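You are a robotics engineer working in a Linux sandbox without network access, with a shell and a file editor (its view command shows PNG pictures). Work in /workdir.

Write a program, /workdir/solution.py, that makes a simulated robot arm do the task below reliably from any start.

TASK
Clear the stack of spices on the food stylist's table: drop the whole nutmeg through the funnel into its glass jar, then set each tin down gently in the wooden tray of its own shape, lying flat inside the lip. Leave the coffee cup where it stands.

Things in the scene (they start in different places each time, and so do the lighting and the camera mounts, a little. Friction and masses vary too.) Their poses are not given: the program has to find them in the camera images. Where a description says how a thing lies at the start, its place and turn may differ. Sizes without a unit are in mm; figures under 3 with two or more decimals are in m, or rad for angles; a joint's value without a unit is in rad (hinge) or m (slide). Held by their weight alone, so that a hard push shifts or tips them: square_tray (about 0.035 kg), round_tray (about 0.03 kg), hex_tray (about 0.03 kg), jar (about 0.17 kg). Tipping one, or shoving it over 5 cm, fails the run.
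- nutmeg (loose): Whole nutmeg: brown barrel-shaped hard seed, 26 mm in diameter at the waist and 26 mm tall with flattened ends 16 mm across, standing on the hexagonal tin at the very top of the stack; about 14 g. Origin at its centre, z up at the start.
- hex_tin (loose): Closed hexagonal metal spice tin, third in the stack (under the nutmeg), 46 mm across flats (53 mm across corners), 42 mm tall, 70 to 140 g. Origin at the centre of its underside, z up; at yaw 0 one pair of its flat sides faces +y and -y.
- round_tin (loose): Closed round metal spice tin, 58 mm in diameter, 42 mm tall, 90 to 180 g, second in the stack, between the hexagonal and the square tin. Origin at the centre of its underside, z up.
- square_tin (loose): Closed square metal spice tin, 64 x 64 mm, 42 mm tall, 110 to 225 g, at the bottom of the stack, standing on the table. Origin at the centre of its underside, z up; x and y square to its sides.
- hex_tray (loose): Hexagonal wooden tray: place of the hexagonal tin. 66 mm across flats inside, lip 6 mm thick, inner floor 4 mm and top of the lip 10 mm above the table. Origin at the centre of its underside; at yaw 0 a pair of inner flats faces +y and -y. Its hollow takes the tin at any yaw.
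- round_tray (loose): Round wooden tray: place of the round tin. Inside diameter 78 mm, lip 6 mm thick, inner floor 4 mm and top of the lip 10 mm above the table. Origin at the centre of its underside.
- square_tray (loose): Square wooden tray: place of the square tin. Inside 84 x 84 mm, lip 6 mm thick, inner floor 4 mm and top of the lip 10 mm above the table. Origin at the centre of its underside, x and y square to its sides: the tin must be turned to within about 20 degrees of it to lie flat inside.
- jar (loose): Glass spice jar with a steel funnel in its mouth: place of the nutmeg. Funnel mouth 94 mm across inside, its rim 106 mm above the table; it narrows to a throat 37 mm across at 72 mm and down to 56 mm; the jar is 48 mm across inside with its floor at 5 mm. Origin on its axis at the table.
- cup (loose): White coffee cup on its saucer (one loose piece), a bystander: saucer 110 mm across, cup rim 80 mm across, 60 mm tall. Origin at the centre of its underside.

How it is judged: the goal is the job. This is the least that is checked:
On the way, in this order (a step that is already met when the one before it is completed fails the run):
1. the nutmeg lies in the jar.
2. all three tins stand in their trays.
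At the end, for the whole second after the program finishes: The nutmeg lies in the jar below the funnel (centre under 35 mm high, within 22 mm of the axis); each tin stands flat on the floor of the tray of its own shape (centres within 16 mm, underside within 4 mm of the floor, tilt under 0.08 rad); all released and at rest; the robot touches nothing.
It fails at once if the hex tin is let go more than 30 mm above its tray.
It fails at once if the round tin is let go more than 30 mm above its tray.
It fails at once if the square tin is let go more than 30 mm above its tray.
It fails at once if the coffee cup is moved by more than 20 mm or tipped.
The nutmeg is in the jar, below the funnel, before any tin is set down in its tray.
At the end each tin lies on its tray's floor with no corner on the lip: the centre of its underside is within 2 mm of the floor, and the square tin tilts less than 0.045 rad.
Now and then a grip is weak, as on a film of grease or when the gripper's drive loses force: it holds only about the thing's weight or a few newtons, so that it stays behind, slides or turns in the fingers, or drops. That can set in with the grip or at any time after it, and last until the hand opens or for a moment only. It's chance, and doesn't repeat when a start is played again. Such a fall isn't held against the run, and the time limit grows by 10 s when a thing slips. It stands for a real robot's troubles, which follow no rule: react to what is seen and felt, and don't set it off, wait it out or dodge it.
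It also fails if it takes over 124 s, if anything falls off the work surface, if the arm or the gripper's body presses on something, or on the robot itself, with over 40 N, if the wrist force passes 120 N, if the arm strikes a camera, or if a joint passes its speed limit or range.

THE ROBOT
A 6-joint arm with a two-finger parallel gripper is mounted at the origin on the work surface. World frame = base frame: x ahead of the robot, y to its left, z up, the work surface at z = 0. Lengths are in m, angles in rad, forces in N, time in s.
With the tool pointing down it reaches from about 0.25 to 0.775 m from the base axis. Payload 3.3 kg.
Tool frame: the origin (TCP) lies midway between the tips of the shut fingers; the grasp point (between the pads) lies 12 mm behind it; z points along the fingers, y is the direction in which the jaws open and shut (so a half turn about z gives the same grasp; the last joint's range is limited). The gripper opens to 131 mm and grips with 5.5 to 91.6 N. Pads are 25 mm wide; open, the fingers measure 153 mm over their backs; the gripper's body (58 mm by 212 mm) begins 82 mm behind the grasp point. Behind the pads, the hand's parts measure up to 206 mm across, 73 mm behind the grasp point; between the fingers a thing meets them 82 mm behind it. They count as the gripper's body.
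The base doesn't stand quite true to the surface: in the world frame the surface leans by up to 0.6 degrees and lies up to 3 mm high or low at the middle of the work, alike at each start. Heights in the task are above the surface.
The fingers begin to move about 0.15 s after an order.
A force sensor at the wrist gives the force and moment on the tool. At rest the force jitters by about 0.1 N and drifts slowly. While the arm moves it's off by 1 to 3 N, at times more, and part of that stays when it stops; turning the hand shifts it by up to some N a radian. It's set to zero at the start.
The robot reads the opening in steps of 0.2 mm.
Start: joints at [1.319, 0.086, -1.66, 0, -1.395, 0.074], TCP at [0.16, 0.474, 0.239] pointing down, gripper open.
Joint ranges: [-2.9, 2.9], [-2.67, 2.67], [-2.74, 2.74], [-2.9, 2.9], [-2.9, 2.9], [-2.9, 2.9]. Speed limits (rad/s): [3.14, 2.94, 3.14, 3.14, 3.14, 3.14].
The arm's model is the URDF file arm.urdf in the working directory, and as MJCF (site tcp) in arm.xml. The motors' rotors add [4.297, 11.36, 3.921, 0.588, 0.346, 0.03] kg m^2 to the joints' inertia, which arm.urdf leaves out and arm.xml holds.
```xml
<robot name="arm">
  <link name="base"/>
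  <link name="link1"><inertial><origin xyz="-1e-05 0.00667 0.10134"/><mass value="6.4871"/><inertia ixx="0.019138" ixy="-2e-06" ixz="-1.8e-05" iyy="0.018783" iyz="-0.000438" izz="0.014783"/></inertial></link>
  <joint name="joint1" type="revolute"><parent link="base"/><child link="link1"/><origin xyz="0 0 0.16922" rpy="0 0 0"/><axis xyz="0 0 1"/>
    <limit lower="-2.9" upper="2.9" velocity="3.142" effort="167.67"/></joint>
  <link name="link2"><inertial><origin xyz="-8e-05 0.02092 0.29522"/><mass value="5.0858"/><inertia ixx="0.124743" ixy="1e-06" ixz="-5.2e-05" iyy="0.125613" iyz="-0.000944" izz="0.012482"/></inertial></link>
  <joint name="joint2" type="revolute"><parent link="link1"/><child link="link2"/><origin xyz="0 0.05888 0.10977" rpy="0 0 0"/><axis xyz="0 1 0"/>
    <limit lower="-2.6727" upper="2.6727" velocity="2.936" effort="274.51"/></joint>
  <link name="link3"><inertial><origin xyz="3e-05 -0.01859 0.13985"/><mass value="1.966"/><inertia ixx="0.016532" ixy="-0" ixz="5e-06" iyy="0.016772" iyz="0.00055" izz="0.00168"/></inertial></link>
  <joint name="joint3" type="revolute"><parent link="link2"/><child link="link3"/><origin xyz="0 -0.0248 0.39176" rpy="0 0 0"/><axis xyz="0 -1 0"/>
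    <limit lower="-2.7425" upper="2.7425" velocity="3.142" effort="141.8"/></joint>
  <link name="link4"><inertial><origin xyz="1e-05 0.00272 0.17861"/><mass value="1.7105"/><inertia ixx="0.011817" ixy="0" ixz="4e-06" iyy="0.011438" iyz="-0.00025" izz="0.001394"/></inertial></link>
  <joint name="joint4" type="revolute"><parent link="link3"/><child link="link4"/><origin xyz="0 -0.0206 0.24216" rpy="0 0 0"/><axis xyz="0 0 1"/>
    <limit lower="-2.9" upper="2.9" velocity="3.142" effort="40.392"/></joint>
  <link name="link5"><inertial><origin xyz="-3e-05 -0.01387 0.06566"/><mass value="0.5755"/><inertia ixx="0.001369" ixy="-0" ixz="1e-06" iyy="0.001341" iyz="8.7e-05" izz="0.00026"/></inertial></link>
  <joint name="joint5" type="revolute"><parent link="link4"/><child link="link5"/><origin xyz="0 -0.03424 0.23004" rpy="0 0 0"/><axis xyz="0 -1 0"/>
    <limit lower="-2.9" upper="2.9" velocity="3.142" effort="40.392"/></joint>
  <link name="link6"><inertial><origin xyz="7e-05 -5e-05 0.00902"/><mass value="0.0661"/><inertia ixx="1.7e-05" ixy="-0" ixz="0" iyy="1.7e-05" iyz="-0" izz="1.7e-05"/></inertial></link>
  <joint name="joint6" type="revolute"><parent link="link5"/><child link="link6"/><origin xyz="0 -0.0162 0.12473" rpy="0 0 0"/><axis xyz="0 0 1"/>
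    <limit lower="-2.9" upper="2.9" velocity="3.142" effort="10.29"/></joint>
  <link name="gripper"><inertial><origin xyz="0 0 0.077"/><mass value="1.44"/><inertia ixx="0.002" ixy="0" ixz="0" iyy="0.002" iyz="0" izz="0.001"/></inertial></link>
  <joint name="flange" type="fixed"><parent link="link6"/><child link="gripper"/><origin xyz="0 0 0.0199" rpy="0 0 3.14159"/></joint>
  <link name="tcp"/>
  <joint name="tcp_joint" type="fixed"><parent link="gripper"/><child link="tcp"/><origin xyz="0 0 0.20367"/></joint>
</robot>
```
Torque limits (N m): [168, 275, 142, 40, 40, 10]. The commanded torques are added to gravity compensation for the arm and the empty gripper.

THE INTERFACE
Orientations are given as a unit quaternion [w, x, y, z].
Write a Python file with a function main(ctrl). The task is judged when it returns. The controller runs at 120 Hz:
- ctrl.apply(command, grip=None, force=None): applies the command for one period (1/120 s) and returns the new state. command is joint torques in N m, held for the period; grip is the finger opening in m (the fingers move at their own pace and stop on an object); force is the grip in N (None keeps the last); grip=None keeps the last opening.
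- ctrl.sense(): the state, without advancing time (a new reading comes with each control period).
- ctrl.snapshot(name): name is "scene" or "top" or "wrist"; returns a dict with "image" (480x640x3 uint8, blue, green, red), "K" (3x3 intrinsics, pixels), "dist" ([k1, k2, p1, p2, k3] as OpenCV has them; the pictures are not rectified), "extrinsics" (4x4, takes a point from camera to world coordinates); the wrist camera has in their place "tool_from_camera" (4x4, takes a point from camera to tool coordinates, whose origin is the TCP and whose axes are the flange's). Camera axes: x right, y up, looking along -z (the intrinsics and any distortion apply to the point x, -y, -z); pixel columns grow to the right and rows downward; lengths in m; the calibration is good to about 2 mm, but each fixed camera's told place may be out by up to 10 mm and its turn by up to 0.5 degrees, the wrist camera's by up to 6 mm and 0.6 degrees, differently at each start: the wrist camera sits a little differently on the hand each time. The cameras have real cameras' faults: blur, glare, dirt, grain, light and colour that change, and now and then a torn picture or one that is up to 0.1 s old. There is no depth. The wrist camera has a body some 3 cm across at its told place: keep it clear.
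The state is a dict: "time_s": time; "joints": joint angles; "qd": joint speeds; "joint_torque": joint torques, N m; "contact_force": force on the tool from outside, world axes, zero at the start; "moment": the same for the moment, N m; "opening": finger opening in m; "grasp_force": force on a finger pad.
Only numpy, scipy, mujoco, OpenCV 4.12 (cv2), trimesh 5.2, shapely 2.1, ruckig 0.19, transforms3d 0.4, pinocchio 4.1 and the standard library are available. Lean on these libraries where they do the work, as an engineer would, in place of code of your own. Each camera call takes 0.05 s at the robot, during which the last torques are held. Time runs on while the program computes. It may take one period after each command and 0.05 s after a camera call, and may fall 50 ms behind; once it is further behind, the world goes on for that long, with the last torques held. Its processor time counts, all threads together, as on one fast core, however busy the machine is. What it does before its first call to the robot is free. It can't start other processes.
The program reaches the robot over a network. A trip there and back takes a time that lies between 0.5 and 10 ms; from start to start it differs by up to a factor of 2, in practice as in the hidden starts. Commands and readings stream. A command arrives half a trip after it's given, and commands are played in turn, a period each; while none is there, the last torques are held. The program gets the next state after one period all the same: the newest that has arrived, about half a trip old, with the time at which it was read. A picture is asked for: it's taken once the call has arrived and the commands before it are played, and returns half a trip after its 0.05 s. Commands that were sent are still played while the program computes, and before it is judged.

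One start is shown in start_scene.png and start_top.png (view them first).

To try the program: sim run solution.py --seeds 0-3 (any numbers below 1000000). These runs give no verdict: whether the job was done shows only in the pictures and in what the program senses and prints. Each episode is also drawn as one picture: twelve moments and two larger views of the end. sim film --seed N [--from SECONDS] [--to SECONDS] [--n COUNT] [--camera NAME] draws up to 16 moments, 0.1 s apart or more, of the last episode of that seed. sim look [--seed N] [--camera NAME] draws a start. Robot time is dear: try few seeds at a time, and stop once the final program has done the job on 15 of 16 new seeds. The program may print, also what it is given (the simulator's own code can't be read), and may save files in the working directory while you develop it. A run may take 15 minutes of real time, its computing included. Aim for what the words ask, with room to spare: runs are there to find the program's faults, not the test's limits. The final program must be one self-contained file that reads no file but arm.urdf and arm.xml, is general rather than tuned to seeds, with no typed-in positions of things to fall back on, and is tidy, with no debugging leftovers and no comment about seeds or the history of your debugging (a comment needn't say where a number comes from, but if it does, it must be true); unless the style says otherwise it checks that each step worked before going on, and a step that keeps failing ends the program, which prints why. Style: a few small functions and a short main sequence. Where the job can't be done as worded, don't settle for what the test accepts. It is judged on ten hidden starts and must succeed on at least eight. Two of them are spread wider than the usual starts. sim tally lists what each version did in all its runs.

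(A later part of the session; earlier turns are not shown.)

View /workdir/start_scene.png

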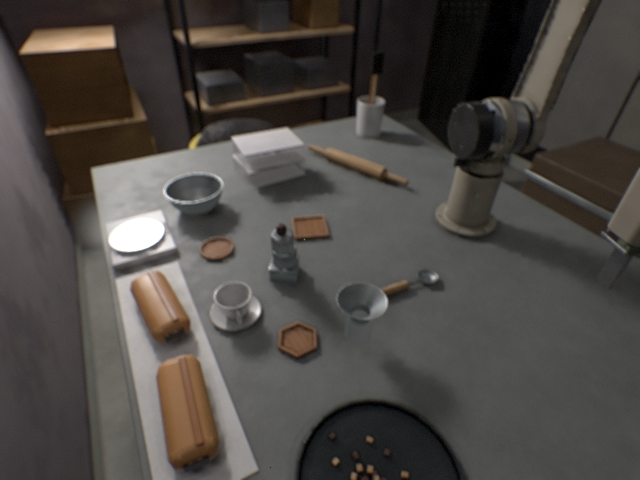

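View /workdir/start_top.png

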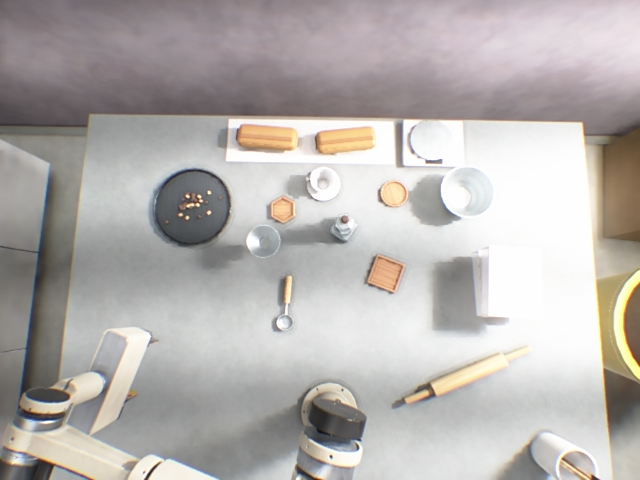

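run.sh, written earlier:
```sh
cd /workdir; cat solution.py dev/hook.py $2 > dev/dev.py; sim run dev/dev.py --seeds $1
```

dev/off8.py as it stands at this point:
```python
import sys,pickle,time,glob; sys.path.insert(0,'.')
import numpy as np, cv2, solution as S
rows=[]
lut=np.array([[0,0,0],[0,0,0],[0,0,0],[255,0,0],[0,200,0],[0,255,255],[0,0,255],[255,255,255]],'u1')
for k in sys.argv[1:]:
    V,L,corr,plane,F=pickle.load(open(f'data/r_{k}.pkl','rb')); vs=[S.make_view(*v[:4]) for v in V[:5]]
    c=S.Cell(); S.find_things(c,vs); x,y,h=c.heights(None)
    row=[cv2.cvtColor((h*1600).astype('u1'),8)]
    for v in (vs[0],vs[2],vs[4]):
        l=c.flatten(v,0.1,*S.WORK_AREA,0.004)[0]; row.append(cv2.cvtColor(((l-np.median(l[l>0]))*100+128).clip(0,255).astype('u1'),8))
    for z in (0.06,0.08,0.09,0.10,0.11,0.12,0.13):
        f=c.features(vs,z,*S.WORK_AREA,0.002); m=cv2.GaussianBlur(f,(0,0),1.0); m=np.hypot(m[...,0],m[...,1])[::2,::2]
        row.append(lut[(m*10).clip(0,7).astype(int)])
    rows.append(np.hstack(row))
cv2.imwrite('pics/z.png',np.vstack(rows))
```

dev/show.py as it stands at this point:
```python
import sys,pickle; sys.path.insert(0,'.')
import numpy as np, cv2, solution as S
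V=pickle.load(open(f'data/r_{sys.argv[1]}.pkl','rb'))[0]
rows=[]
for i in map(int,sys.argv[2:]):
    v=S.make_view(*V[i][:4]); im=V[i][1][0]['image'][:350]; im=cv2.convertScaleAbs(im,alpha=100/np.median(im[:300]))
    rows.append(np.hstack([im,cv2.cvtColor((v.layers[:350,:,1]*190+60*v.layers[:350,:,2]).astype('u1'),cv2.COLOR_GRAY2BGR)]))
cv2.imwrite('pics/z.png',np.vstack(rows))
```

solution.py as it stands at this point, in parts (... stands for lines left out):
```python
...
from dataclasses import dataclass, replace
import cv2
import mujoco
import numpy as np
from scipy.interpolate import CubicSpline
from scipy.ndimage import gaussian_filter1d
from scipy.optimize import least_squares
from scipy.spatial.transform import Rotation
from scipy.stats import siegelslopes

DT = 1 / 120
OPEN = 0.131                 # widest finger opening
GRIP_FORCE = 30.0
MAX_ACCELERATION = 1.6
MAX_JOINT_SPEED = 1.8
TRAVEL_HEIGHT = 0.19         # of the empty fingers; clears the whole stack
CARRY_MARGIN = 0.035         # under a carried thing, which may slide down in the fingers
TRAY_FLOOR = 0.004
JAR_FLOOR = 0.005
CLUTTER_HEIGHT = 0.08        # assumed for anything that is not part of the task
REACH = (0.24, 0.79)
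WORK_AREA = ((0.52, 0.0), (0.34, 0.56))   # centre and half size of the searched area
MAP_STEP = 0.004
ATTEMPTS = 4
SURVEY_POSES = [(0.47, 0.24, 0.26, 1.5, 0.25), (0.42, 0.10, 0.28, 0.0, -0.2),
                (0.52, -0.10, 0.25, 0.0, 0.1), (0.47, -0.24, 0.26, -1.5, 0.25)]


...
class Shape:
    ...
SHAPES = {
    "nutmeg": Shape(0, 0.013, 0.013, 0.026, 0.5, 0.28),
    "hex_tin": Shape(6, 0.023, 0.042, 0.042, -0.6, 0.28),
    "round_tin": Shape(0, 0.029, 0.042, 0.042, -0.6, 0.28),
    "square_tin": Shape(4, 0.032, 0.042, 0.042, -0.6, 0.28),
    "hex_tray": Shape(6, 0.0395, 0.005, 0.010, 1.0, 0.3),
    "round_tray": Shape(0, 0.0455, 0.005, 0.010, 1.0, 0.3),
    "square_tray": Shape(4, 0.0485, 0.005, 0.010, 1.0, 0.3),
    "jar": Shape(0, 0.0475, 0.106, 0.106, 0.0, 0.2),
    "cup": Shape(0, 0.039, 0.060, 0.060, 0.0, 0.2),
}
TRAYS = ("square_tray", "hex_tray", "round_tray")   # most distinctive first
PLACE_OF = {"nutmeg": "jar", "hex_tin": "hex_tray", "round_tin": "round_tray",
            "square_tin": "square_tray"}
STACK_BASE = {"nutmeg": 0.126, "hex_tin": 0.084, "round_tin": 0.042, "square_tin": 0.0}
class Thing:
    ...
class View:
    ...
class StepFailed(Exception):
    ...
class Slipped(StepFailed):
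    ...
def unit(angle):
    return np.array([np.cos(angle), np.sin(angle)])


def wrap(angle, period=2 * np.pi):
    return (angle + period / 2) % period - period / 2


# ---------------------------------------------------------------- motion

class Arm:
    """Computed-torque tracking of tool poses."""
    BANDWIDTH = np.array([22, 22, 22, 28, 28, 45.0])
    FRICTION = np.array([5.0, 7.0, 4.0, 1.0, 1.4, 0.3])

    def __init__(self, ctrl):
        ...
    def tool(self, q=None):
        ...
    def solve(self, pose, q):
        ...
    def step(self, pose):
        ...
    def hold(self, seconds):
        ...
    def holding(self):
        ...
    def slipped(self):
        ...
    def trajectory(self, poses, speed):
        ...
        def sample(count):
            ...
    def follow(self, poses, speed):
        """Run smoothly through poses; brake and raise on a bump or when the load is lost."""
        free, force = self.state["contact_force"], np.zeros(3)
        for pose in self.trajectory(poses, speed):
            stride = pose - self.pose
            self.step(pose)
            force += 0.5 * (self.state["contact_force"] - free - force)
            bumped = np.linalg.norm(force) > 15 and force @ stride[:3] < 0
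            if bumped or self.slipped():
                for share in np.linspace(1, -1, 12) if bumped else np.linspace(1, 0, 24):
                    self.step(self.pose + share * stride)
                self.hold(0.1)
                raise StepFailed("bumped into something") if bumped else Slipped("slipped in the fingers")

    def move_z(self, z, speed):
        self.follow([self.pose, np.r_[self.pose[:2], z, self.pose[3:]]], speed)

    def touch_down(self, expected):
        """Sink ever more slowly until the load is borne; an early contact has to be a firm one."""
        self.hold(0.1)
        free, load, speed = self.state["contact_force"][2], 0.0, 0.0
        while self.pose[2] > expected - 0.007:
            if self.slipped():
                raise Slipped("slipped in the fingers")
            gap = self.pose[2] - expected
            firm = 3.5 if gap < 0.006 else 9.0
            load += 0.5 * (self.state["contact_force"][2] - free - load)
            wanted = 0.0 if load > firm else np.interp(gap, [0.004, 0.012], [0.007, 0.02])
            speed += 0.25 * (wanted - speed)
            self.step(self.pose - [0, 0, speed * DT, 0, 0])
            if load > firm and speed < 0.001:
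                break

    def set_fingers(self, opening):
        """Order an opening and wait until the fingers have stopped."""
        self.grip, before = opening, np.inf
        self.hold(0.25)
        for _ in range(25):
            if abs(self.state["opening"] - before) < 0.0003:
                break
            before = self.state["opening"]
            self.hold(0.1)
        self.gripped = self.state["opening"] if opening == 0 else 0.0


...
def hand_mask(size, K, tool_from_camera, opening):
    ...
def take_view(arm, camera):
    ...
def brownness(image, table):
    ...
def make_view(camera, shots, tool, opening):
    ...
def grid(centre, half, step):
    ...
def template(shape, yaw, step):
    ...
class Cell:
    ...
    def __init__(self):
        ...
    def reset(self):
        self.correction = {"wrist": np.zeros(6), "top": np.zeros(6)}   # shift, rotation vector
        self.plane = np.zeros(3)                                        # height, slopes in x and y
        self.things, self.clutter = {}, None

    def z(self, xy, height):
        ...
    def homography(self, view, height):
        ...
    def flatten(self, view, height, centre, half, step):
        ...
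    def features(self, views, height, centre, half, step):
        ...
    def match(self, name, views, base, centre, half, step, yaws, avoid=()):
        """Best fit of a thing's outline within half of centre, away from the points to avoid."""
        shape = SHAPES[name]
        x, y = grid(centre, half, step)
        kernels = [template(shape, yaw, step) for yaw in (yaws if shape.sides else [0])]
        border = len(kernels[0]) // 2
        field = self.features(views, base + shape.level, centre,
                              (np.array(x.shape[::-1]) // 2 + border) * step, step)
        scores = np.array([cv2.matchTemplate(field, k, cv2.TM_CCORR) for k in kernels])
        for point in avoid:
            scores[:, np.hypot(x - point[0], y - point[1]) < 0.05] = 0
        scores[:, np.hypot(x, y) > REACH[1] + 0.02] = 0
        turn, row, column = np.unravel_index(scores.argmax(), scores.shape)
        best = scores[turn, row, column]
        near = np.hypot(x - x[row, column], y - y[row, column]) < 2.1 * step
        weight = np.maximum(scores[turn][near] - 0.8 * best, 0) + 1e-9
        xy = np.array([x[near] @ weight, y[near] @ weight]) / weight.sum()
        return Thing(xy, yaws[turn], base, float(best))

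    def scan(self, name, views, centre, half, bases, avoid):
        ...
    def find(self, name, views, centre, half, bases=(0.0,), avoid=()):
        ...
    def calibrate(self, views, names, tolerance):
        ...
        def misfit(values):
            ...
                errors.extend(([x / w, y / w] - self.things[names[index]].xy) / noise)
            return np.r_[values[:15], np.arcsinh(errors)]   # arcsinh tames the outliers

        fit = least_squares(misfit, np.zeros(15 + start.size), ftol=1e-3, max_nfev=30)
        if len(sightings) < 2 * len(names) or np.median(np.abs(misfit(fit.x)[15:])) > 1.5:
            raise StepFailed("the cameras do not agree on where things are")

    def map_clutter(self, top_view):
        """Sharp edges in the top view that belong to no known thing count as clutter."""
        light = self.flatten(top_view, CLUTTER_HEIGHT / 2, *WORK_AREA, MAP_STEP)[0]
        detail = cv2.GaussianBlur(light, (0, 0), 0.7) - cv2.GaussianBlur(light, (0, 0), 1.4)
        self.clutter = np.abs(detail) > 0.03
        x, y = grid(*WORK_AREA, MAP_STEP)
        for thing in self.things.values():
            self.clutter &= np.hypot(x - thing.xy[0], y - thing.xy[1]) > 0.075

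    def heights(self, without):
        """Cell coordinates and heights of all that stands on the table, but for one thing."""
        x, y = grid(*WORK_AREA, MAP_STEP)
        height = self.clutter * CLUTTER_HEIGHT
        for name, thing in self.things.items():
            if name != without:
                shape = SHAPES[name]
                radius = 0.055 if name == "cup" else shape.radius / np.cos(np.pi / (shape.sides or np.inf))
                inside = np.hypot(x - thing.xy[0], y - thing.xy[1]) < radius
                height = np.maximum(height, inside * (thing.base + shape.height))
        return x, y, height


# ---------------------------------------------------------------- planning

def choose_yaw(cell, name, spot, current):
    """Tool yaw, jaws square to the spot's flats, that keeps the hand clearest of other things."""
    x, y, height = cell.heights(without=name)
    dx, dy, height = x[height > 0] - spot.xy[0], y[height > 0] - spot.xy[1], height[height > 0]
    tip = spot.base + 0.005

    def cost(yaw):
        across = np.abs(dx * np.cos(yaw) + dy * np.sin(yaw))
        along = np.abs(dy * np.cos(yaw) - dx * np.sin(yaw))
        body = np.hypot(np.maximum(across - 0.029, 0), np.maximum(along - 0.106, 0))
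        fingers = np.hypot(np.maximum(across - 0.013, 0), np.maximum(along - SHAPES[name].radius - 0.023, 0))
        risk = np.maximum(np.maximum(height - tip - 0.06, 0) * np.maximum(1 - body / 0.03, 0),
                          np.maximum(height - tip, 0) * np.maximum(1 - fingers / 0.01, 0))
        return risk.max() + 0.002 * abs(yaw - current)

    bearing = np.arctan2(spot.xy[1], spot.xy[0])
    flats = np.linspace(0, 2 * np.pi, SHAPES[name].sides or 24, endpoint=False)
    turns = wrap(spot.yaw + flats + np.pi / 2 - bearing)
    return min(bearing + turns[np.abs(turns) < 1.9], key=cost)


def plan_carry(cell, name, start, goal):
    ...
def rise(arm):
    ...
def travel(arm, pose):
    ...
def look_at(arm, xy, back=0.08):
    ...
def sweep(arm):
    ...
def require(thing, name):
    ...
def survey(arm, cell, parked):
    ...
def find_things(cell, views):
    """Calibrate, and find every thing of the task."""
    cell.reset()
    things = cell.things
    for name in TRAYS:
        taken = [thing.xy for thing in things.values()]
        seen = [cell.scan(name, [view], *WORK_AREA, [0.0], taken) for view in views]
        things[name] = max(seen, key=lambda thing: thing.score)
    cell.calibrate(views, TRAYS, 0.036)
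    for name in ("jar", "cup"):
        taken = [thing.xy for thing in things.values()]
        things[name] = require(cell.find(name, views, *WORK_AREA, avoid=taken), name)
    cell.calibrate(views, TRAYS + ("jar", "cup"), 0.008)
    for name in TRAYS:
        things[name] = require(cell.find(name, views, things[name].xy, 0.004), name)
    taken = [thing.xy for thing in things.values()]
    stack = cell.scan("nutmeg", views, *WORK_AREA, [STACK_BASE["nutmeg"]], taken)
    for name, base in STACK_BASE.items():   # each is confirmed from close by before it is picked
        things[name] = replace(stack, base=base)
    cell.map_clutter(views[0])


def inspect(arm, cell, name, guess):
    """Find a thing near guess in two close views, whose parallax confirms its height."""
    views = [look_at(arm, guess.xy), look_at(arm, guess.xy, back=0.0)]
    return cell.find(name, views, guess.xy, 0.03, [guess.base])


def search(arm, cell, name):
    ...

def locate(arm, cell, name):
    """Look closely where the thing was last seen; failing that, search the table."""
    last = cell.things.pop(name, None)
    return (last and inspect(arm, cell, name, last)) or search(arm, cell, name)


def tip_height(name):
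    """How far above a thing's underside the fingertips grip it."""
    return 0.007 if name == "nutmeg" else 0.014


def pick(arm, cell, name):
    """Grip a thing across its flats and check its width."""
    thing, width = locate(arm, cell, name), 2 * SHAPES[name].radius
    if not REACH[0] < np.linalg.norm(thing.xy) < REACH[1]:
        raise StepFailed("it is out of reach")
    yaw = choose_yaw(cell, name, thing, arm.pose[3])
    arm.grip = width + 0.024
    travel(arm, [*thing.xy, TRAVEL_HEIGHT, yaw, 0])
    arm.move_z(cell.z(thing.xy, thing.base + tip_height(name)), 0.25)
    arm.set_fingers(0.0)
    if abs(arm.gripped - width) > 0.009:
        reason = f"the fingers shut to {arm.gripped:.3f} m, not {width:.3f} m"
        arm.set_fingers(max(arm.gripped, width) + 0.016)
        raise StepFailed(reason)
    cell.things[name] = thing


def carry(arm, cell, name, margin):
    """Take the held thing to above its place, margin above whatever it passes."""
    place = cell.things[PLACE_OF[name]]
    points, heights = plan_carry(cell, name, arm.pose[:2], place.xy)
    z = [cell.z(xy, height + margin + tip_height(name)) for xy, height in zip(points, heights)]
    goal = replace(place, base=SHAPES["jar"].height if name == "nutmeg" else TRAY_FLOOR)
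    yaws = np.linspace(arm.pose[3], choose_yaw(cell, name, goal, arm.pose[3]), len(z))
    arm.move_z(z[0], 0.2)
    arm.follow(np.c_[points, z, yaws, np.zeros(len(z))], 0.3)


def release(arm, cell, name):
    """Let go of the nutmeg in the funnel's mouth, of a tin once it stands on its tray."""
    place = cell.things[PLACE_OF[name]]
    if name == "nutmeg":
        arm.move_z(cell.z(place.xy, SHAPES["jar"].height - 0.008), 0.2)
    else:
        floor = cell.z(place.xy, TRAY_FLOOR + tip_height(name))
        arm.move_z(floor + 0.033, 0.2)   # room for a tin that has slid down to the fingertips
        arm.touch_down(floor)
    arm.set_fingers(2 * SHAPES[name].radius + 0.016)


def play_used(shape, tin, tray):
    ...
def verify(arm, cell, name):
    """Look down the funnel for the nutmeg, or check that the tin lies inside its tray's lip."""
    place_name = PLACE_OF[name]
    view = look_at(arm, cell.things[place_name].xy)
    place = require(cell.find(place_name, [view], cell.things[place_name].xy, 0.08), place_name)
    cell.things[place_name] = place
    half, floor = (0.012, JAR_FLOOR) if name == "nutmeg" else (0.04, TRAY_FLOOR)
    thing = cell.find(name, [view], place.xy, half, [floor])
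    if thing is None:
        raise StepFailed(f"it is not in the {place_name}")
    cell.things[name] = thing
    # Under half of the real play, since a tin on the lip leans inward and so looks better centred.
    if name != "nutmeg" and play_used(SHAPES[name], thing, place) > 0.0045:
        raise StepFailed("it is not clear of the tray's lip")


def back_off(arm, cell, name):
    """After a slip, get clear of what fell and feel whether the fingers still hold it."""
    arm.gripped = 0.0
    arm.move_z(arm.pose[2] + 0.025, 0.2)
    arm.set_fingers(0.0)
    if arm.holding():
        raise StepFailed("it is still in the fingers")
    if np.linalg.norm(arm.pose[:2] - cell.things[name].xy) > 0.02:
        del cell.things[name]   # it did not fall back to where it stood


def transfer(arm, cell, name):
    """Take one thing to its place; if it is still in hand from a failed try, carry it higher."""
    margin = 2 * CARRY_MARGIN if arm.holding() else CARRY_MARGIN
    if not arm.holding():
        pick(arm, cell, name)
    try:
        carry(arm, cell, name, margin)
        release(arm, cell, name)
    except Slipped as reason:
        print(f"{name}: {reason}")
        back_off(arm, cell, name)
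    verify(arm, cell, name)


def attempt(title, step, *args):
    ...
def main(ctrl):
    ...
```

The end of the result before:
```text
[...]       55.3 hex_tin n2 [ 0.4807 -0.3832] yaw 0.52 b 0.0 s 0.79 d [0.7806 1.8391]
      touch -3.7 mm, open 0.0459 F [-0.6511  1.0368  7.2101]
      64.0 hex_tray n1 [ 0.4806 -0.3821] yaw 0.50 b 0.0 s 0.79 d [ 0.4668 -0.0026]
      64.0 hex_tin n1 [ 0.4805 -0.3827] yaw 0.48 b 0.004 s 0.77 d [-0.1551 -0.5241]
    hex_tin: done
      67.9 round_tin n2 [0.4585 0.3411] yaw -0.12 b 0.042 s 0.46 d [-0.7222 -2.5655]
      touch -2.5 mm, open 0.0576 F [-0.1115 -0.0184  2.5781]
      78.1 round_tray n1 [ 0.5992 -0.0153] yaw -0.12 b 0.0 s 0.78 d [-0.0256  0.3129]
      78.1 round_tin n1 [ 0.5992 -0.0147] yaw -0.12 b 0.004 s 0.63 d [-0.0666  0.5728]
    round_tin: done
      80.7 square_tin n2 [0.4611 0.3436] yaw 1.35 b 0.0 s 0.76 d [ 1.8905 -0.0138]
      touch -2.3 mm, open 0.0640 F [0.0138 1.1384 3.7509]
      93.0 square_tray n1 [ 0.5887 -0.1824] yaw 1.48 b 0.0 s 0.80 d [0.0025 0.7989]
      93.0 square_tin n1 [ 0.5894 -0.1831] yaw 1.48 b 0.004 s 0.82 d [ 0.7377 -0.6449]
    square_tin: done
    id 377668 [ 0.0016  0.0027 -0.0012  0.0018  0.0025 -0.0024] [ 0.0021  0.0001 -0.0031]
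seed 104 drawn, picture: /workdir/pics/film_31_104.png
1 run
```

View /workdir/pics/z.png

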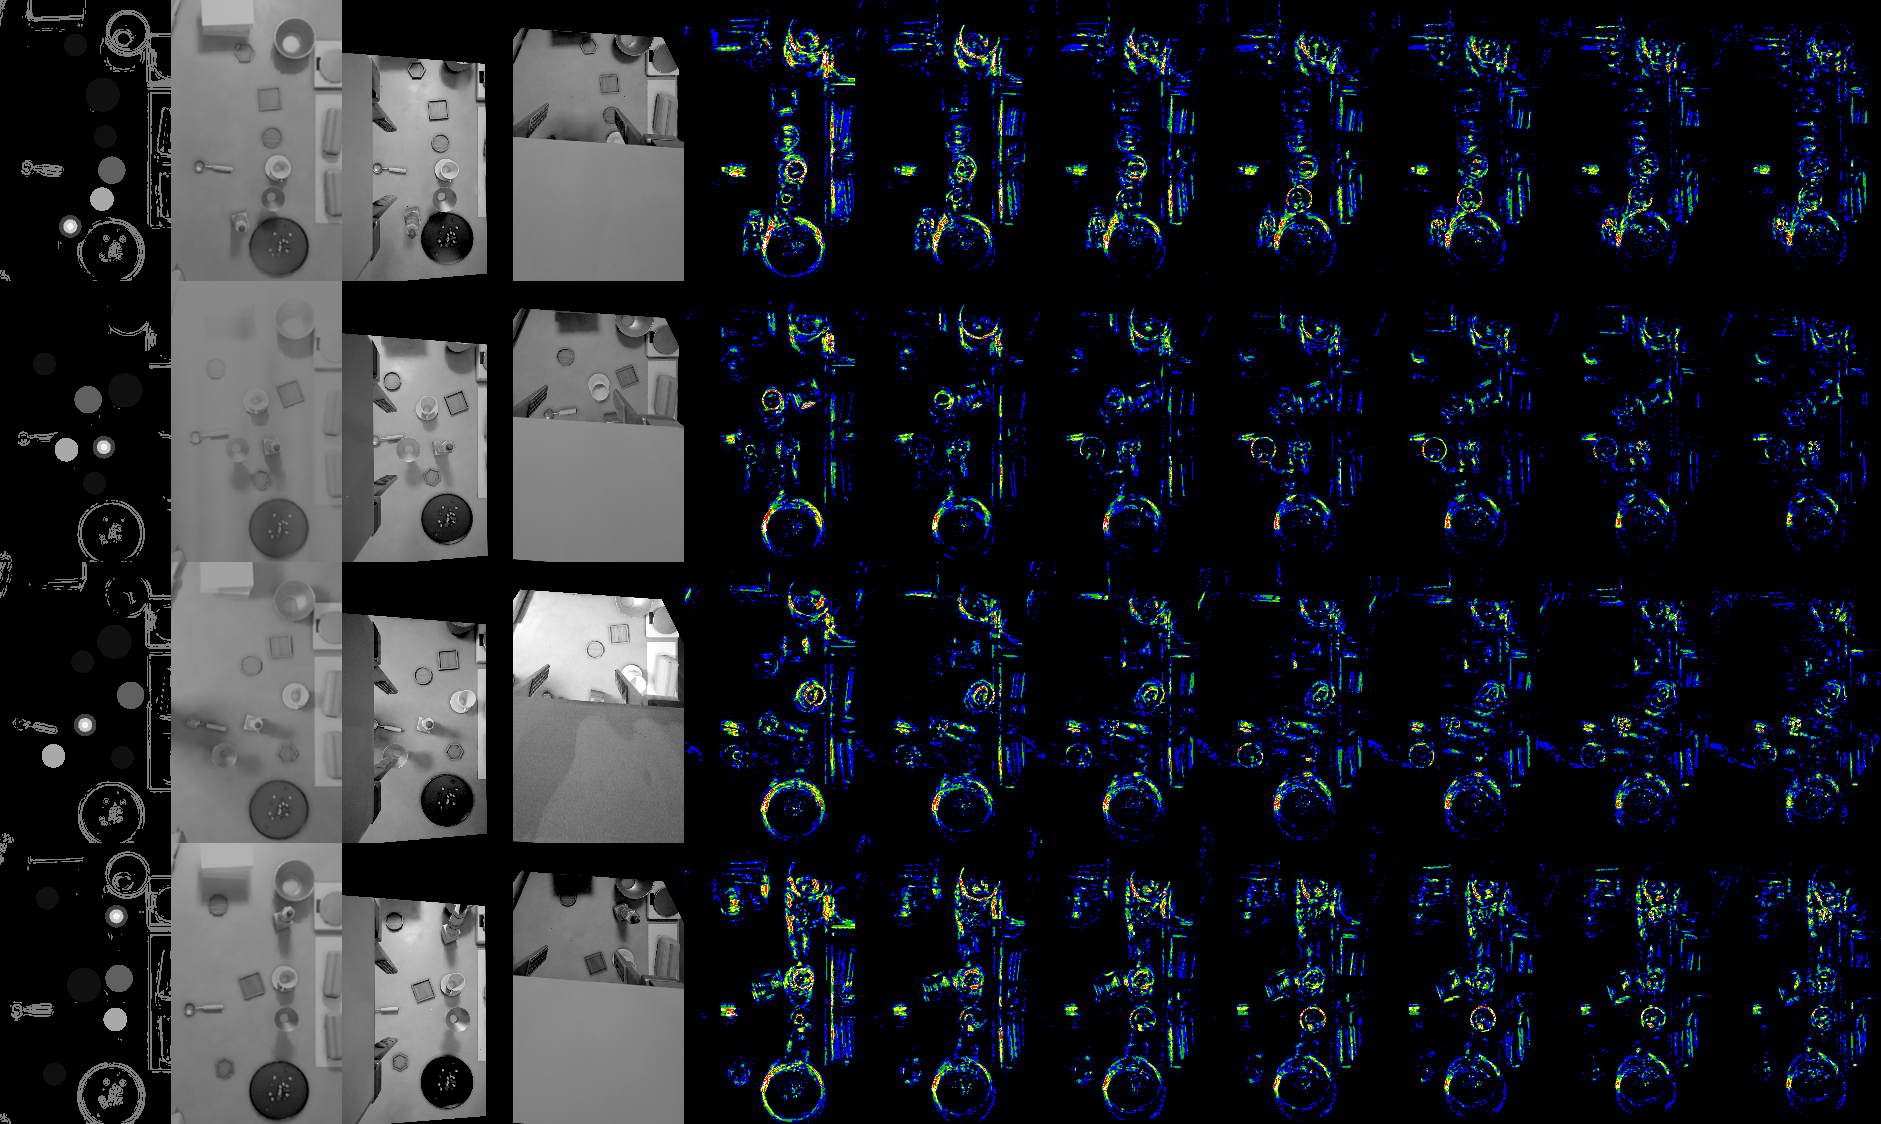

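```bash
cd /workdir; python3 - <<'E'
s=open('solution.py').read()
def rep(a,b):
    global s
    assert s.count(a)==1,a
    s=s.replace(a,b)
a=s.index('    def map_clutter'); b=s.index('    def heights')
s=s[:a]+'''    def strange_edges(self, view, height, centre, half, step):
        """Map of the sharp edges, taken to lie at height, that belong to no known thing."""
        light, _, usable = self.flatten(view, height, centre, half, step)
        detail = cv2.GaussianBlur(light, (0, 0), 0.7) - cv2.GaussianBlur(light, (0, 0), 1.4)
        edges = (np.abs(detail) > 0.03) & (cv2.erode(usable, np.ones((9, 9))) > 0.99)
        x, y = grid(centre, half, step)
        eye = (view.mount @ view.told)[:3, 3]
        for name, thing in self.things.items():
            for level in np.linspace(thing.base, thing.base + SHAPES[name].height, 3):
                scale = (eye[2] - height) / (eye[2] - level)
                spot = eye[:2] + scale * (thing.xy - eye[:2])
                edges &= np.hypot(x - spot[0], y - spot[1]) > scale * (footprint(name) + 0.018)
        return edges

    def note_surroundings(self, name, view):
        """Remember, from a view straight above a thing, what might stand in the hand's way there."""
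        area = self.things[name].xy, 0.14, 0.002
        edges = self.strange_edges(view, HAND_HEIGHT, *area)
        self.surroundings[name] = np.array(grid(*area))[:, edges]

'''+s[b:]
rep('''                shape = SHAPES[name]
                radius = 0.055 if name == "cup" else shape.radius / np.cos(np.pi / (shape.sides or np.inf))
                inside = np.hypot(x - thing.xy[0], y - thing.xy[1]) < radius
                height = np.maximum(height, inside * (thing.base + shape.height))
''','''                inside = np.hypot(x - thing.xy[0], y - thing.xy[1]) < footprint(name)
                height = np.maximum(height, inside * (thing.base + SHAPES[name].height))
''')
rep('''# ---------------------------------------------------------------- motion''','''def footprint(name):
    """Radius of the circle that a thing covers."""
    shape = SHAPES[name]
    return SAUCER_RADIUS if name == "cup" else shape.radius / np.cos(np.pi / (shape.sides or np.inf))


# ---------------------------------------------------------------- motion''')
rep("JAR_FLOOR = 0.005\n","JAR_FLOOR = 0.005\nSAUCER_RADIUS = 0.055\nHAND_HEIGHT = 0.11           # of the gripper's body over the table when it sets a tin down\n")
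rep("self.things, self.clutter = {}, None","self.things, self.surroundings, self.clutter = {}, {}, None")
rep("    cell.map_clutter(views[0])","    cell.clutter = cell.strange_edges(views[0], CLUTTER_HEIGHT / 2, *WORK_AREA, MAP_STEP)")
a=s.index('def choose_yaw'); b=s.index('    bearing = np.arctan2(spot.xy[1]')
s=s[:a]+'''def nearness(points, centre, yaw, half_x, half_y, fade):
    """1 for points in a box about the tool's axis, falling to 0 at fade outside it."""
    x, y = np.abs(np.array([unit(yaw), unit(yaw + np.pi / 2)]) @ (points - centre[:, None]))
    return np.maximum(1 - np.hypot(np.maximum(x - half_x, 0), np.maximum(y - half_y, 0)) / fade, 0)


def choose_yaw(cell, name, spot, edges, current):
    """Tool yaw, jaws square to the spot's flats, that keeps the hand clearest of other things."""
    x, y, height = cell.heights(without=name)
    points, above_tips = np.array([x, y])[:, height > 0], height[height > 0] - spot.base - 0.005
    body, fingers = (0.029, 0.106, 0.03), (0.013, SHAPES[name].radius + 0.023, 0.01)

    def cost(yaw):
        mapped = np.maximum((above_tips - 0.07) * nearness(points, spot.xy, yaw, *body),
                            above_tips * nearness(points, spot.xy, yaw, *fingers)).max(initial=0)
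        unknown = 0.02 * np.tanh(nearness(edges, spot.xy, yaw, *body).sum() / 150)
        return mapped + unknown + 0.002 * abs(yaw - current)

'''+s[b:]
rep('''    return cell.find(name, views, guess.xy, 0.03, [guess.base])
''','''    thing = cell.find(name, views, guess.xy, 0.03, [guess.base])
    if thing:
        cell.things[name] = thing
        cell.note_surroundings(name, views[0])
    return thing
''')
rep("yaw = choose_yaw(cell, name, thing, arm.pose[3])","yaw = choose_yaw(cell, name, thing, cell.surroundings[name], arm.pose[3])")
rep('''        raise StepFailed(reason)
    cell.things[name] = thing
''','''        raise StepFailed(reason)
''')
rep('''        reason = f"the''','''        del cell.things[name]
        reason = f"the''')
rep("""    yaws = np.linspace(arm.pose[3], choose_yaw(cell, name, goal, arm.pose[3]), len(z))
""","""    yaw = choose_yaw(cell, name, goal, cell.surroundings[PLACE_OF[name]], arm.pose[3])
    yaws = np.linspace(arm.pose[3], yaw, len(z))
""")
rep('''    arm.set_fingers(2 * SHAPES[name].radius + 0.016)
''','''    arm.set_fingers(2 * SHAPES[name].radius + 0.016)
    cell.things[name] = replace(place, base=TRAY_FLOOR)
''')
rep('''    place_name = PLACE_OF[name]
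    view = look_at(arm, cell.things[place_name].xy)
    place = require(cell.find(place_name, [view], cell.things[place_name].xy, 0.08), place_name)
    cell.things[place_name] = place
''','''    view, place = view_place(arm, cell, PLACE_OF[name])
''')
rep('f"it is not in the {place_name}"','f"it is not in the {PLACE_OF[name]}"')
rep('''def tip_height''','''def view_place(arm, cell, name):
    """Measure the jar or a tray afresh from straight above; a fall may have shifted it."""
    view = look_at(arm, cell.things[name].xy)
    cell.things[name] = require(cell.find(name, [view], cell.things[name].xy, 0.08), name)
    cell.note_surroundings(name, view)
    return view, cell.things[name]


def tip_height''')
rep('''    if not arm.holding():
        pick''','''    if not arm.holding():
        view_place(arm, cell, PLACE_OF[name])
        pick''')
rep("""            bumped = np.linalg.norm(force) > 15 and force @ stride[:3] < 0
""","""            bumped = np.linalg.norm(force) > 15 and self.state["contact_force"] @ stride[:3] < 0
            bumped &= np.linalg.norm(self.state["contact_force"]) > 10   # not merely a load let off
""")
open('solution.py','w').write(s)
E
cat > dev/off9.py <<'E'
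import sys,pickle,time,glob; sys.path.insert(0,'.')
import numpy as np, cv2, solution as S
tiles=[];cl=[]
for k in sys.argv[1:]:
    V,L,corr,plane,F=pickle.load(open(f'data/r_{k}.pkl','rb')); vs=[S.make_view(*v[:4]) for v in V]
    c=S.Cell(); S.find_things(c,vs[:5]); done=set(); cl.append((c.heights(None)[2]*1600).astype('u1'))
    for i,n,r in F:
        if i>4 and r and n not in done and ('tray' in n or (n=='square_tin' and r['base']==0)):
            done.add(n); j=i-(n=='square_tin'); c.things[n]=t=S.Thing(**r); c.note_surroundings(n,vs[j])
            tin=n.replace('tray','tin'); yaw=S.choose_yaw(c,tin,t,c.surroundings[n],np.arctan2(t.xy[1],t.xy[0]))
            l=c.flatten(vs[j],0.11,t.xy,0.14,0.001)[0]; im=cv2.cvtColor(((l-np.median(l))*100+128).clip(0,255).astype('u1'),8)
            for p in ((c.surroundings[n].T-t.xy)*1000+140).round().astype(int): im[p[1],p[0]]=(0,0,255)
            cv2.polylines(im,[cv2.boxPoints(((140,140),(58,212),np.degrees(yaw))).astype(int)],True,(0,255,0)); tiles.append(im)
            if n!='square_tin': c.things[tin]=S.replace(t,base=0.004)
while len(tiles)%6: tiles.append(tiles[0]*0)
a=np.vstack([np.hstack(tiles[i:i+6]) for i in range(0,len(tiles),6)]); b=cv2.cvtColor(np.hstack(cl),8)
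cv2.imwrite('pics/z.png',np.vstack([a,cv2.copyMakeBorder(b,0,0,0,a.shape[1]-b.shape[1],0)]))
E
python3 dev/off9.py 377668 370864 355252 350239 375933 379670
```

View /workdir/pics/z.png

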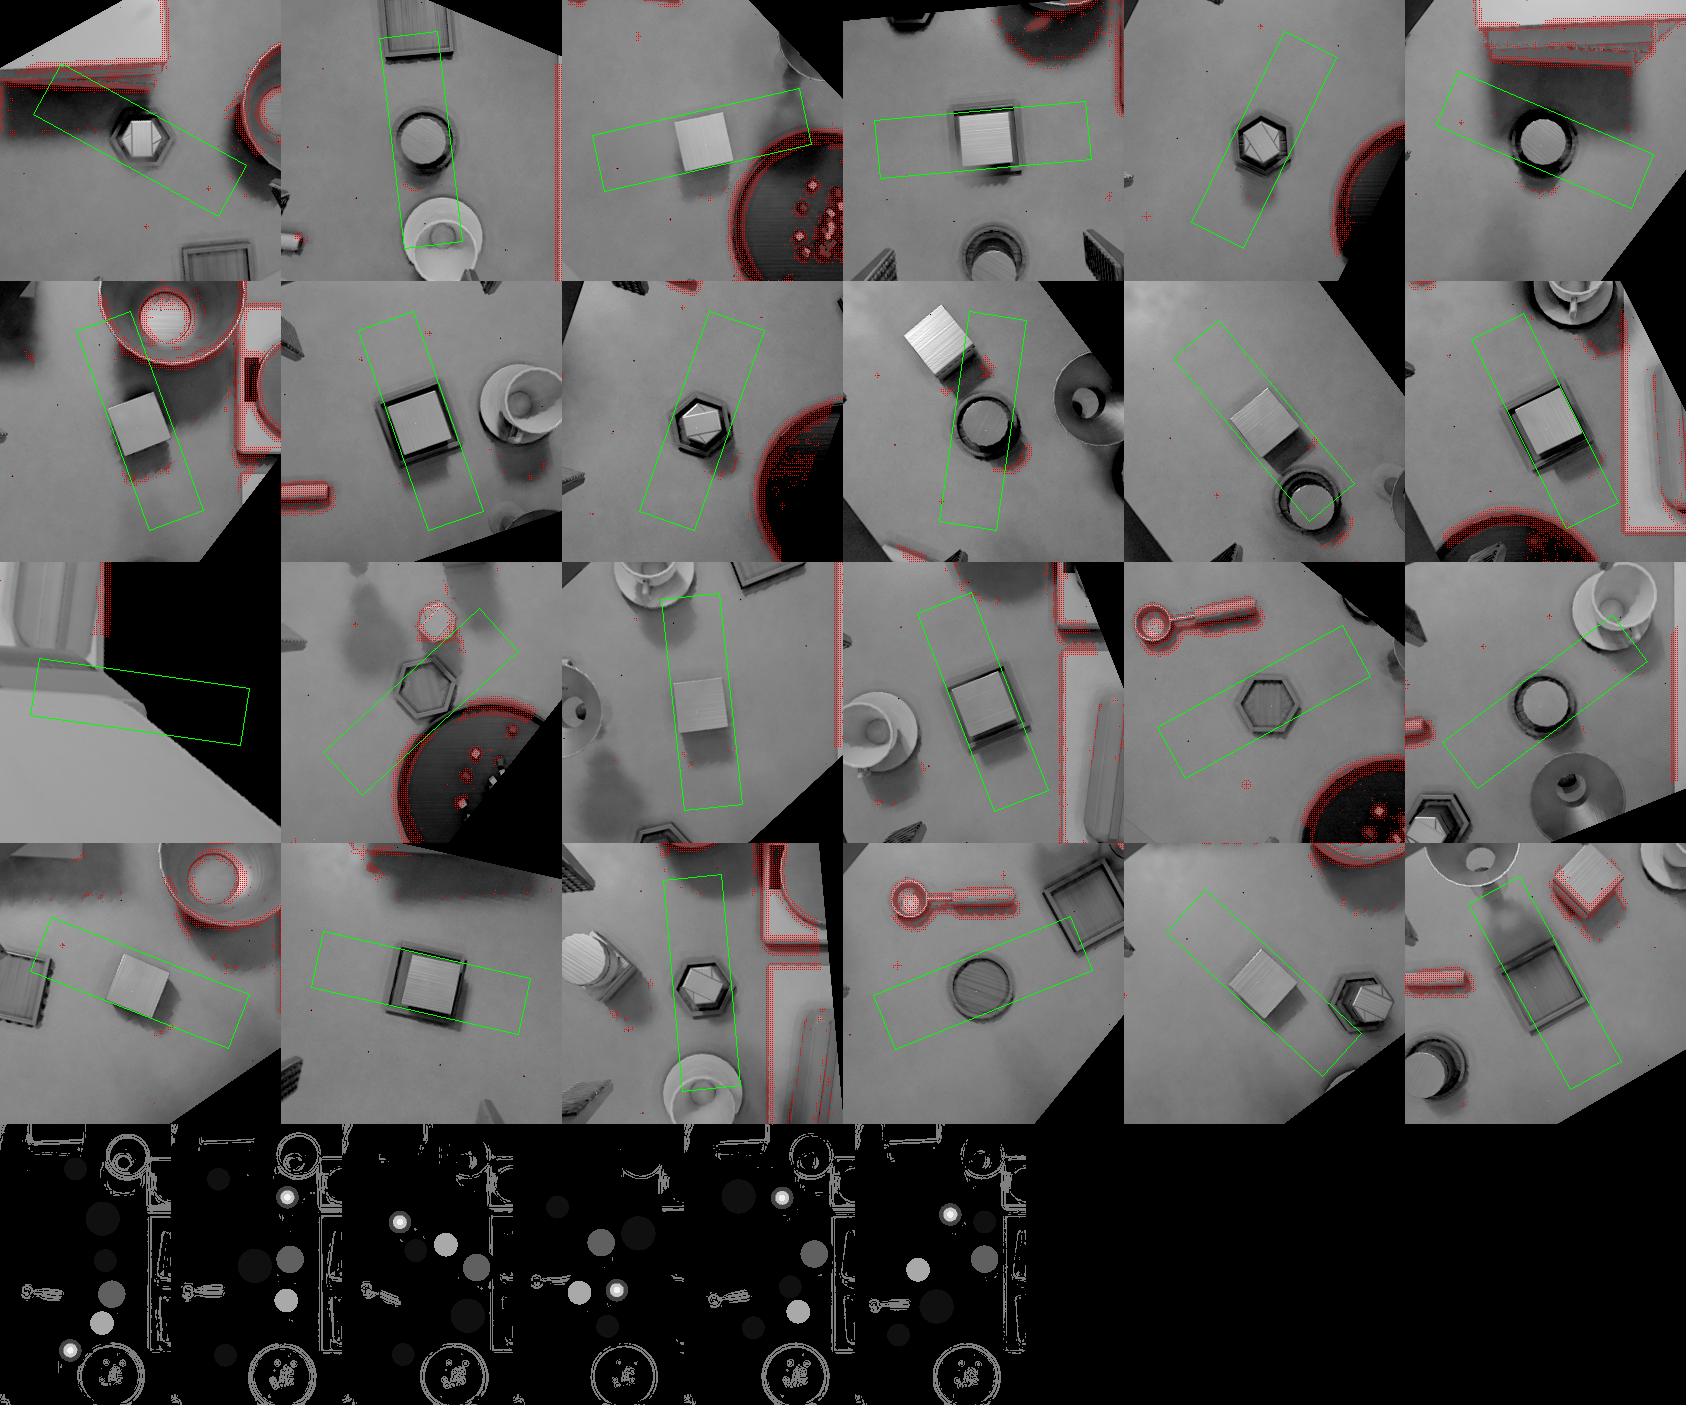

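```bash
cd /workdir; python3 - <<'E'
import pickle,numpy as np,glob
np.set_printoptions(precision=3,suppress=True,linewidth=170)
for f in ['377668','355252','350239','379670','375933']:
    L=pickle.load(open(f'data/r_{f}.pkl','rb'))[1]
    for i in np.where((L[:-1,17]==0)&(L[1:,17]>0)&(L[:-1,15]>0.04))[0]:
        F=L[i:i+8,12:15].mean(0)-L[i-70:i-50,12:15].mean(0); M=L[i:i+8,18:21].mean(0)-L[i-70:i-50,18:21].mean(0)
        print(f,L[i,[0,4]],F,M,[ (lambda m:np.array([-m[1],m[0]])/F[2])(M-np.cross([0,0,-h],F)) for h in (0,0.1,0.2)])
E
```

```text
377668 [37.492 -0.02 ] [-1.431  2.858 11.172] [-0.596  0.064 -0.089] [array([-0.006, -0.053]), array([ 0.007, -0.079]), array([ 0.02 , -0.105])]
377668 [61.675 -2.114] [-0.427  1.119  7.891] [ 0.269  0.207 -0.006] [array([-0.026,  0.034]), array([-0.021,  0.02 ]), array([-0.015,  0.006])]
377668 [75.808 -1.167] [ 0.243 -0.313  3.55 ] [-0.028  0.04   0.002] [array([-0.011, -0.008]), array([-0.018,  0.001]), array([-0.025,  0.01 ])]
377668 [90.65  -1.662] [0.165 0.934 5.805] [ 0.108  0.13  -0.025] [array([-0.022,  0.019]), array([-0.025,  0.002]), array([-0.028, -0.014])]
355252 [28.325  0.333] [-0.03  -1.369  8.901] [-0.178  0.143  0.013] [array([-0.016, -0.02 ]), array([-0.016, -0.005]), array([-0.015,  0.011])]
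355252 [38.858 -0.644] [-2.223  2.727 21.461] [ 0.223  0.642 -0.031] [array([-0.03,  0.01]), array([-0.02 , -0.002]), array([-0.009, -0.015])]
355252 [53.317 -0.464] [-0.383 -0.507  5.957] [-0.232  0.273 -0.003] [array([-0.046, -0.039]), array([-0.039, -0.03 ]), array([-0.033, -0.022])]
350239 [65.317  0.825] [-0.153 -0.474  7.824] [0.007 0.16  0.003] [array([-0.021,  0.001]), array([-0.019,  0.007]), array([-0.017,  0.013])]
350239 [77.25   0.927] [-1.15   1.325 13.66 ] [ 0.316  0.291 -0.006] [array([-0.021,  0.023]), array([-0.013,  0.013]), array([-0.004,  0.004])]
350239 [89.408 -0.373] [-0.276  0.24   6.768] [-0.019  0.302 -0.011] [array([-0.045, -0.003]), array([-0.041, -0.006]), array([-0.036, -0.01 ])]
379670 [26.567 -0.091] [-0.575  0.333  6.324] [0.189 0.238 0.01 ] [array([-0.038,  0.03 ]), array([-0.028,  0.025]), array([-0.019,  0.019])]
379670 [53.917  0.927] [-0.442 -1.37  10.144] [-0.165  0.291  0.029] [array([-0.029, -0.016]), array([-0.024, -0.003]), array([-0.02 ,  0.011])]
379670 [82.767  1.067] [-1.271 -0.876  9.798] [0.033 0.428 0.018] [array([-0.044,  0.003]), array([-0.031,  0.012]), array([-0.018,  0.021])]
375933 [39.95   1.067] [-1.06  -0.894  8.956] [-0.076  0.375  0.025] [array([-0.042, -0.008]), array([-0.03 ,  0.002]), array([-0.018,  0.011])]
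375933 [68.908 -1.349] [-0.613  0.927 10.753] [ 0.202  0.184 -0.   ] [array([-0.017,  0.019]), array([-0.011,  0.01 ]), array([-0.006,  0.002])]
```

```bash
cd /workdir; python3 - <<'E'
s=open('solution.py').read()
def rep(a,b):
    global s
    assert s.count(a)==1,a
    s=s.replace(a,b)
a=s.index('    def touch_down'); b=s.index('    def set_fingers')
s=s[:a]+'''    def wrench(self):
        """Force and moment at the fingertips of the downward tool."""
        force = self.state["contact_force"]
        return np.r_[force, self.state["moment"] + np.cross([0, 0, TOOL_LENGTH], force)]

    def touch_down(self, expected):
        """Sink ever more slowly until something bears the load; return its offset from the tool's axis."""
        self.hold(0.1)
        free, load, speed = self.wrench(), np.zeros(6), 0.0
        while self.pose[2] > expected - 0.007:
            if self.slipped():
                raise Slipped("slipped in the fingers")
            gap = self.pose[2] - expected
            load += 0.5 * (self.wrench() - free - load)
            borne = load[2] > (3.5 if gap < 0.006 else 9.0)   # an early contact has to be a firm one
            speed += 0.25 * ((0.0 if borne else np.interp(gap, [0.004, 0.012], [0.007, 0.02])) - speed)
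            self.step(self.pose - [0, 0, speed * DT, 0, 0])
            if borne and speed < 0.001:
                return np.array([-load[4], load[3]]) / load[2]
        return np.zeros(2)

'''+s[b:]
rep("GRIP_FORCE = 30.0\n","TOOL_LENGTH = 0.204          # from the flange to the fingertips\nGRIP_FORCE = 30.0\n")
rep("""        arm.touch_down(floor)
""","""        support = arm.touch_down(floor)
        if arm.pose[2] > floor + 0.004 and np.linalg.norm(support) > 0.07:
            cell.add_obstacle(place.xy + support)
            raise StepFailed("the gripper's body came down on something")
""")
rep('''    def heights(self''','''    def add_obstacle(self, xy):
        x, y = grid(*WORK_AREA, MAP_STEP)
        self.clutter[np.hypot(x - xy[0], y - xy[1]) < 0.015] = HAND_HEIGHT + 0.02

    def heights(self''')
rep("height = self.clutter * CLUTTER_HEIGHT","height = self.clutter")
rep("cell.clutter = cell.strange_edges(","cell.clutter = CLUTTER_HEIGHT * cell.strange_edges(")
rep("""        unknown = 0.02 * np.tanh(nearness(edges, spot.xy, yaw, *body).sum() / 150)
        return mapped + unknown + 0.002 * abs(yaw - current)
""","""        unknown = nearness(edges, spot.xy, yaw, *body).sum()
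        return mapped + 0.025 * unknown / (unknown + 200) + 0.002 * abs(yaw - current)
""")
open('solution.py','w').write(s)
h=open('dev/hook.py').read()
h=h.replace("mm, open","mm, lever {r} yaw {self.pose[3]:.2f} open")
open('dev/hook.py','w').write(h)
E
cat > dev/blind.py <<'E'

# ---- test of the touch fallback: ignore the close-view edges
Cell.note_surroundings=lambda self,name,view: self.surroundings.__setitem__(name,np.zeros((2,0)))
E
bash dev/run.sh 104; bash dev/run.sh 104 dev/blind.py | grep -v ' n[12] '
```

```text
seed 104: ran (76.01 s, 5.12 s of it while the program computed)
  peaks (forces smoothed over 0.04 s; joint_speed as a share of its limit): {'wrist_N': 7.98, 'joint_speed': 0.58}
  printed:
    survey: done
      13.9 jar n1 [0.5863 0.2347] yaw -0.12 b 0.0 s 0.75 d [0.1258 0.2685]
      16.1 nutmeg n2 [0.4592 0.3459] yaw -0.12 b 0.126 s 0.77 d [-0.0253  2.2404]
      24.8 jar n1 [0.5861 0.2336] yaw -0.12 b 0.0 s 0.72 d [-0.1952 -1.1543]
      24.8 nutmeg n1 [0.5863 0.2332] yaw -0.12 b 0.005 s 0.69 d [ 0.2767 -0.3729]
    nutmeg: done
      27.2 hex_tray n1 [ 0.4805 -0.3815] yaw 0.50 b 0.0 s 0.91 d [0.373  0.5841]
      31.1 hex_tin n2 [0.4581 0.3423] yaw 0.15 b 0.084 s 0.62 d [-1.1333 -1.3183]
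      touch -2.4 mm, lever [-0.0112  0.0241] yaw 1.03 open 0.0459 F [-1.4363  0.331   7.7641]
      43.0 hex_tray n1 [ 0.4804 -0.3817] yaw 0.50 b 0.0 s 0.78 d [-0.1731 -0.2019]
      43.0 hex_tin n1 [ 0.4808 -0.3818] yaw 0.50 b 0.004 s 0.76 d [ 0.4216 -0.0149]
    hex_tin: done
      44.7 round_tray n1 [ 0.5994 -0.0154] yaw -0.12 b 0.0 s 0.94 d [0.1467 0.161 ]
      47.4 round_tin n2 [0.4586 0.3415] yaw -0.12 b 0.042 s 0.48 d [-0.6304 -2.1798]
      touch -2.1 mm, lever [-0.0049  0.0183] yaw 0.67 open 0.0576 F [-1.0268  0.0684  7.7391]
      57.5 round_tray n1 [ 0.5992 -0.0154] yaw -0.12 b 0.0 s 0.90 d [-0.165  -0.0144]
      57.5 round_tin n1 [ 0.5983 -0.0158] yaw -0.12 b 0.004 s 0.63 d [-0.982  -0.3847]
    round_tin: done
      58.7 square_tray n1 [ 0.5885 -0.1828] yaw 1.48 b 0.0 s 0.96 d [-0.2081  0.4313]
      62.0 square_tin n2 [0.4609 0.3433] yaw 1.35 b 0.0 s 0.75 d [ 1.6165 -0.3489]
      touch -2.5 mm, lever [0.0043 0.026 ] yaw -0.09 open 0.0640 F [-0.889   0.1045  6.45  ]
      74.3 square_tray n1 [ 0.5884 -0.1825] yaw 1.48 b 0.0 s 0.87 d [-0.0559  0.2814]
      74.3 square_tin n1 [ 0.5888 -0.1826] yaw 1.50 b 0.004 s 0.79 d [ 0.3226 -0.128 ]
    square_tin: done
    id 377668 [ 0.0016  0.0027 -0.0012  0.0018  0.0025 -0.0024] [ 0.0021  0.0001 -0.0031]
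seed 104 drawn, picture: /workdir/pics/film_32_104.png
1 run
seed 104: ran (83.58 s, 4.45 s of it while the program computed)
  peaks (forces smoothed over 0.04 s; joint_speed as a share of its limit): {'wrist_N': 7.43, 'joint_speed': 0.57}
  printed:
    survey: done
    nutmeg: done
      touch -2.3 mm, lever [-0.012  -0.0199] yaw -1.07 open 0.0459 F [-0.3557  0.9452  6.9513]
    hex_tin: done
      touch -2.1 mm, lever [-0.0029  0.0031] yaw -0.64 open 0.0576 F [-1.3073  0.2098  7.5674]
    round_tin: done
    square_tin: slipped in the fingers
    square_tin: it is not in the square_tray
      touch -2.5 mm, lever [0.002  0.0225] yaw -0.09 open 0.0638 F [-0.8496  0.0906  5.9201]
    square_tin: done
    id 377668 [ 0.0016  0.0027 -0.0012  0.0018  0.0025 -0.0024] [ 0.0021  0.0001 -0.0031]
seed 104 drawn, picture: /workdir/pics/film_33_104.png
1 run
```

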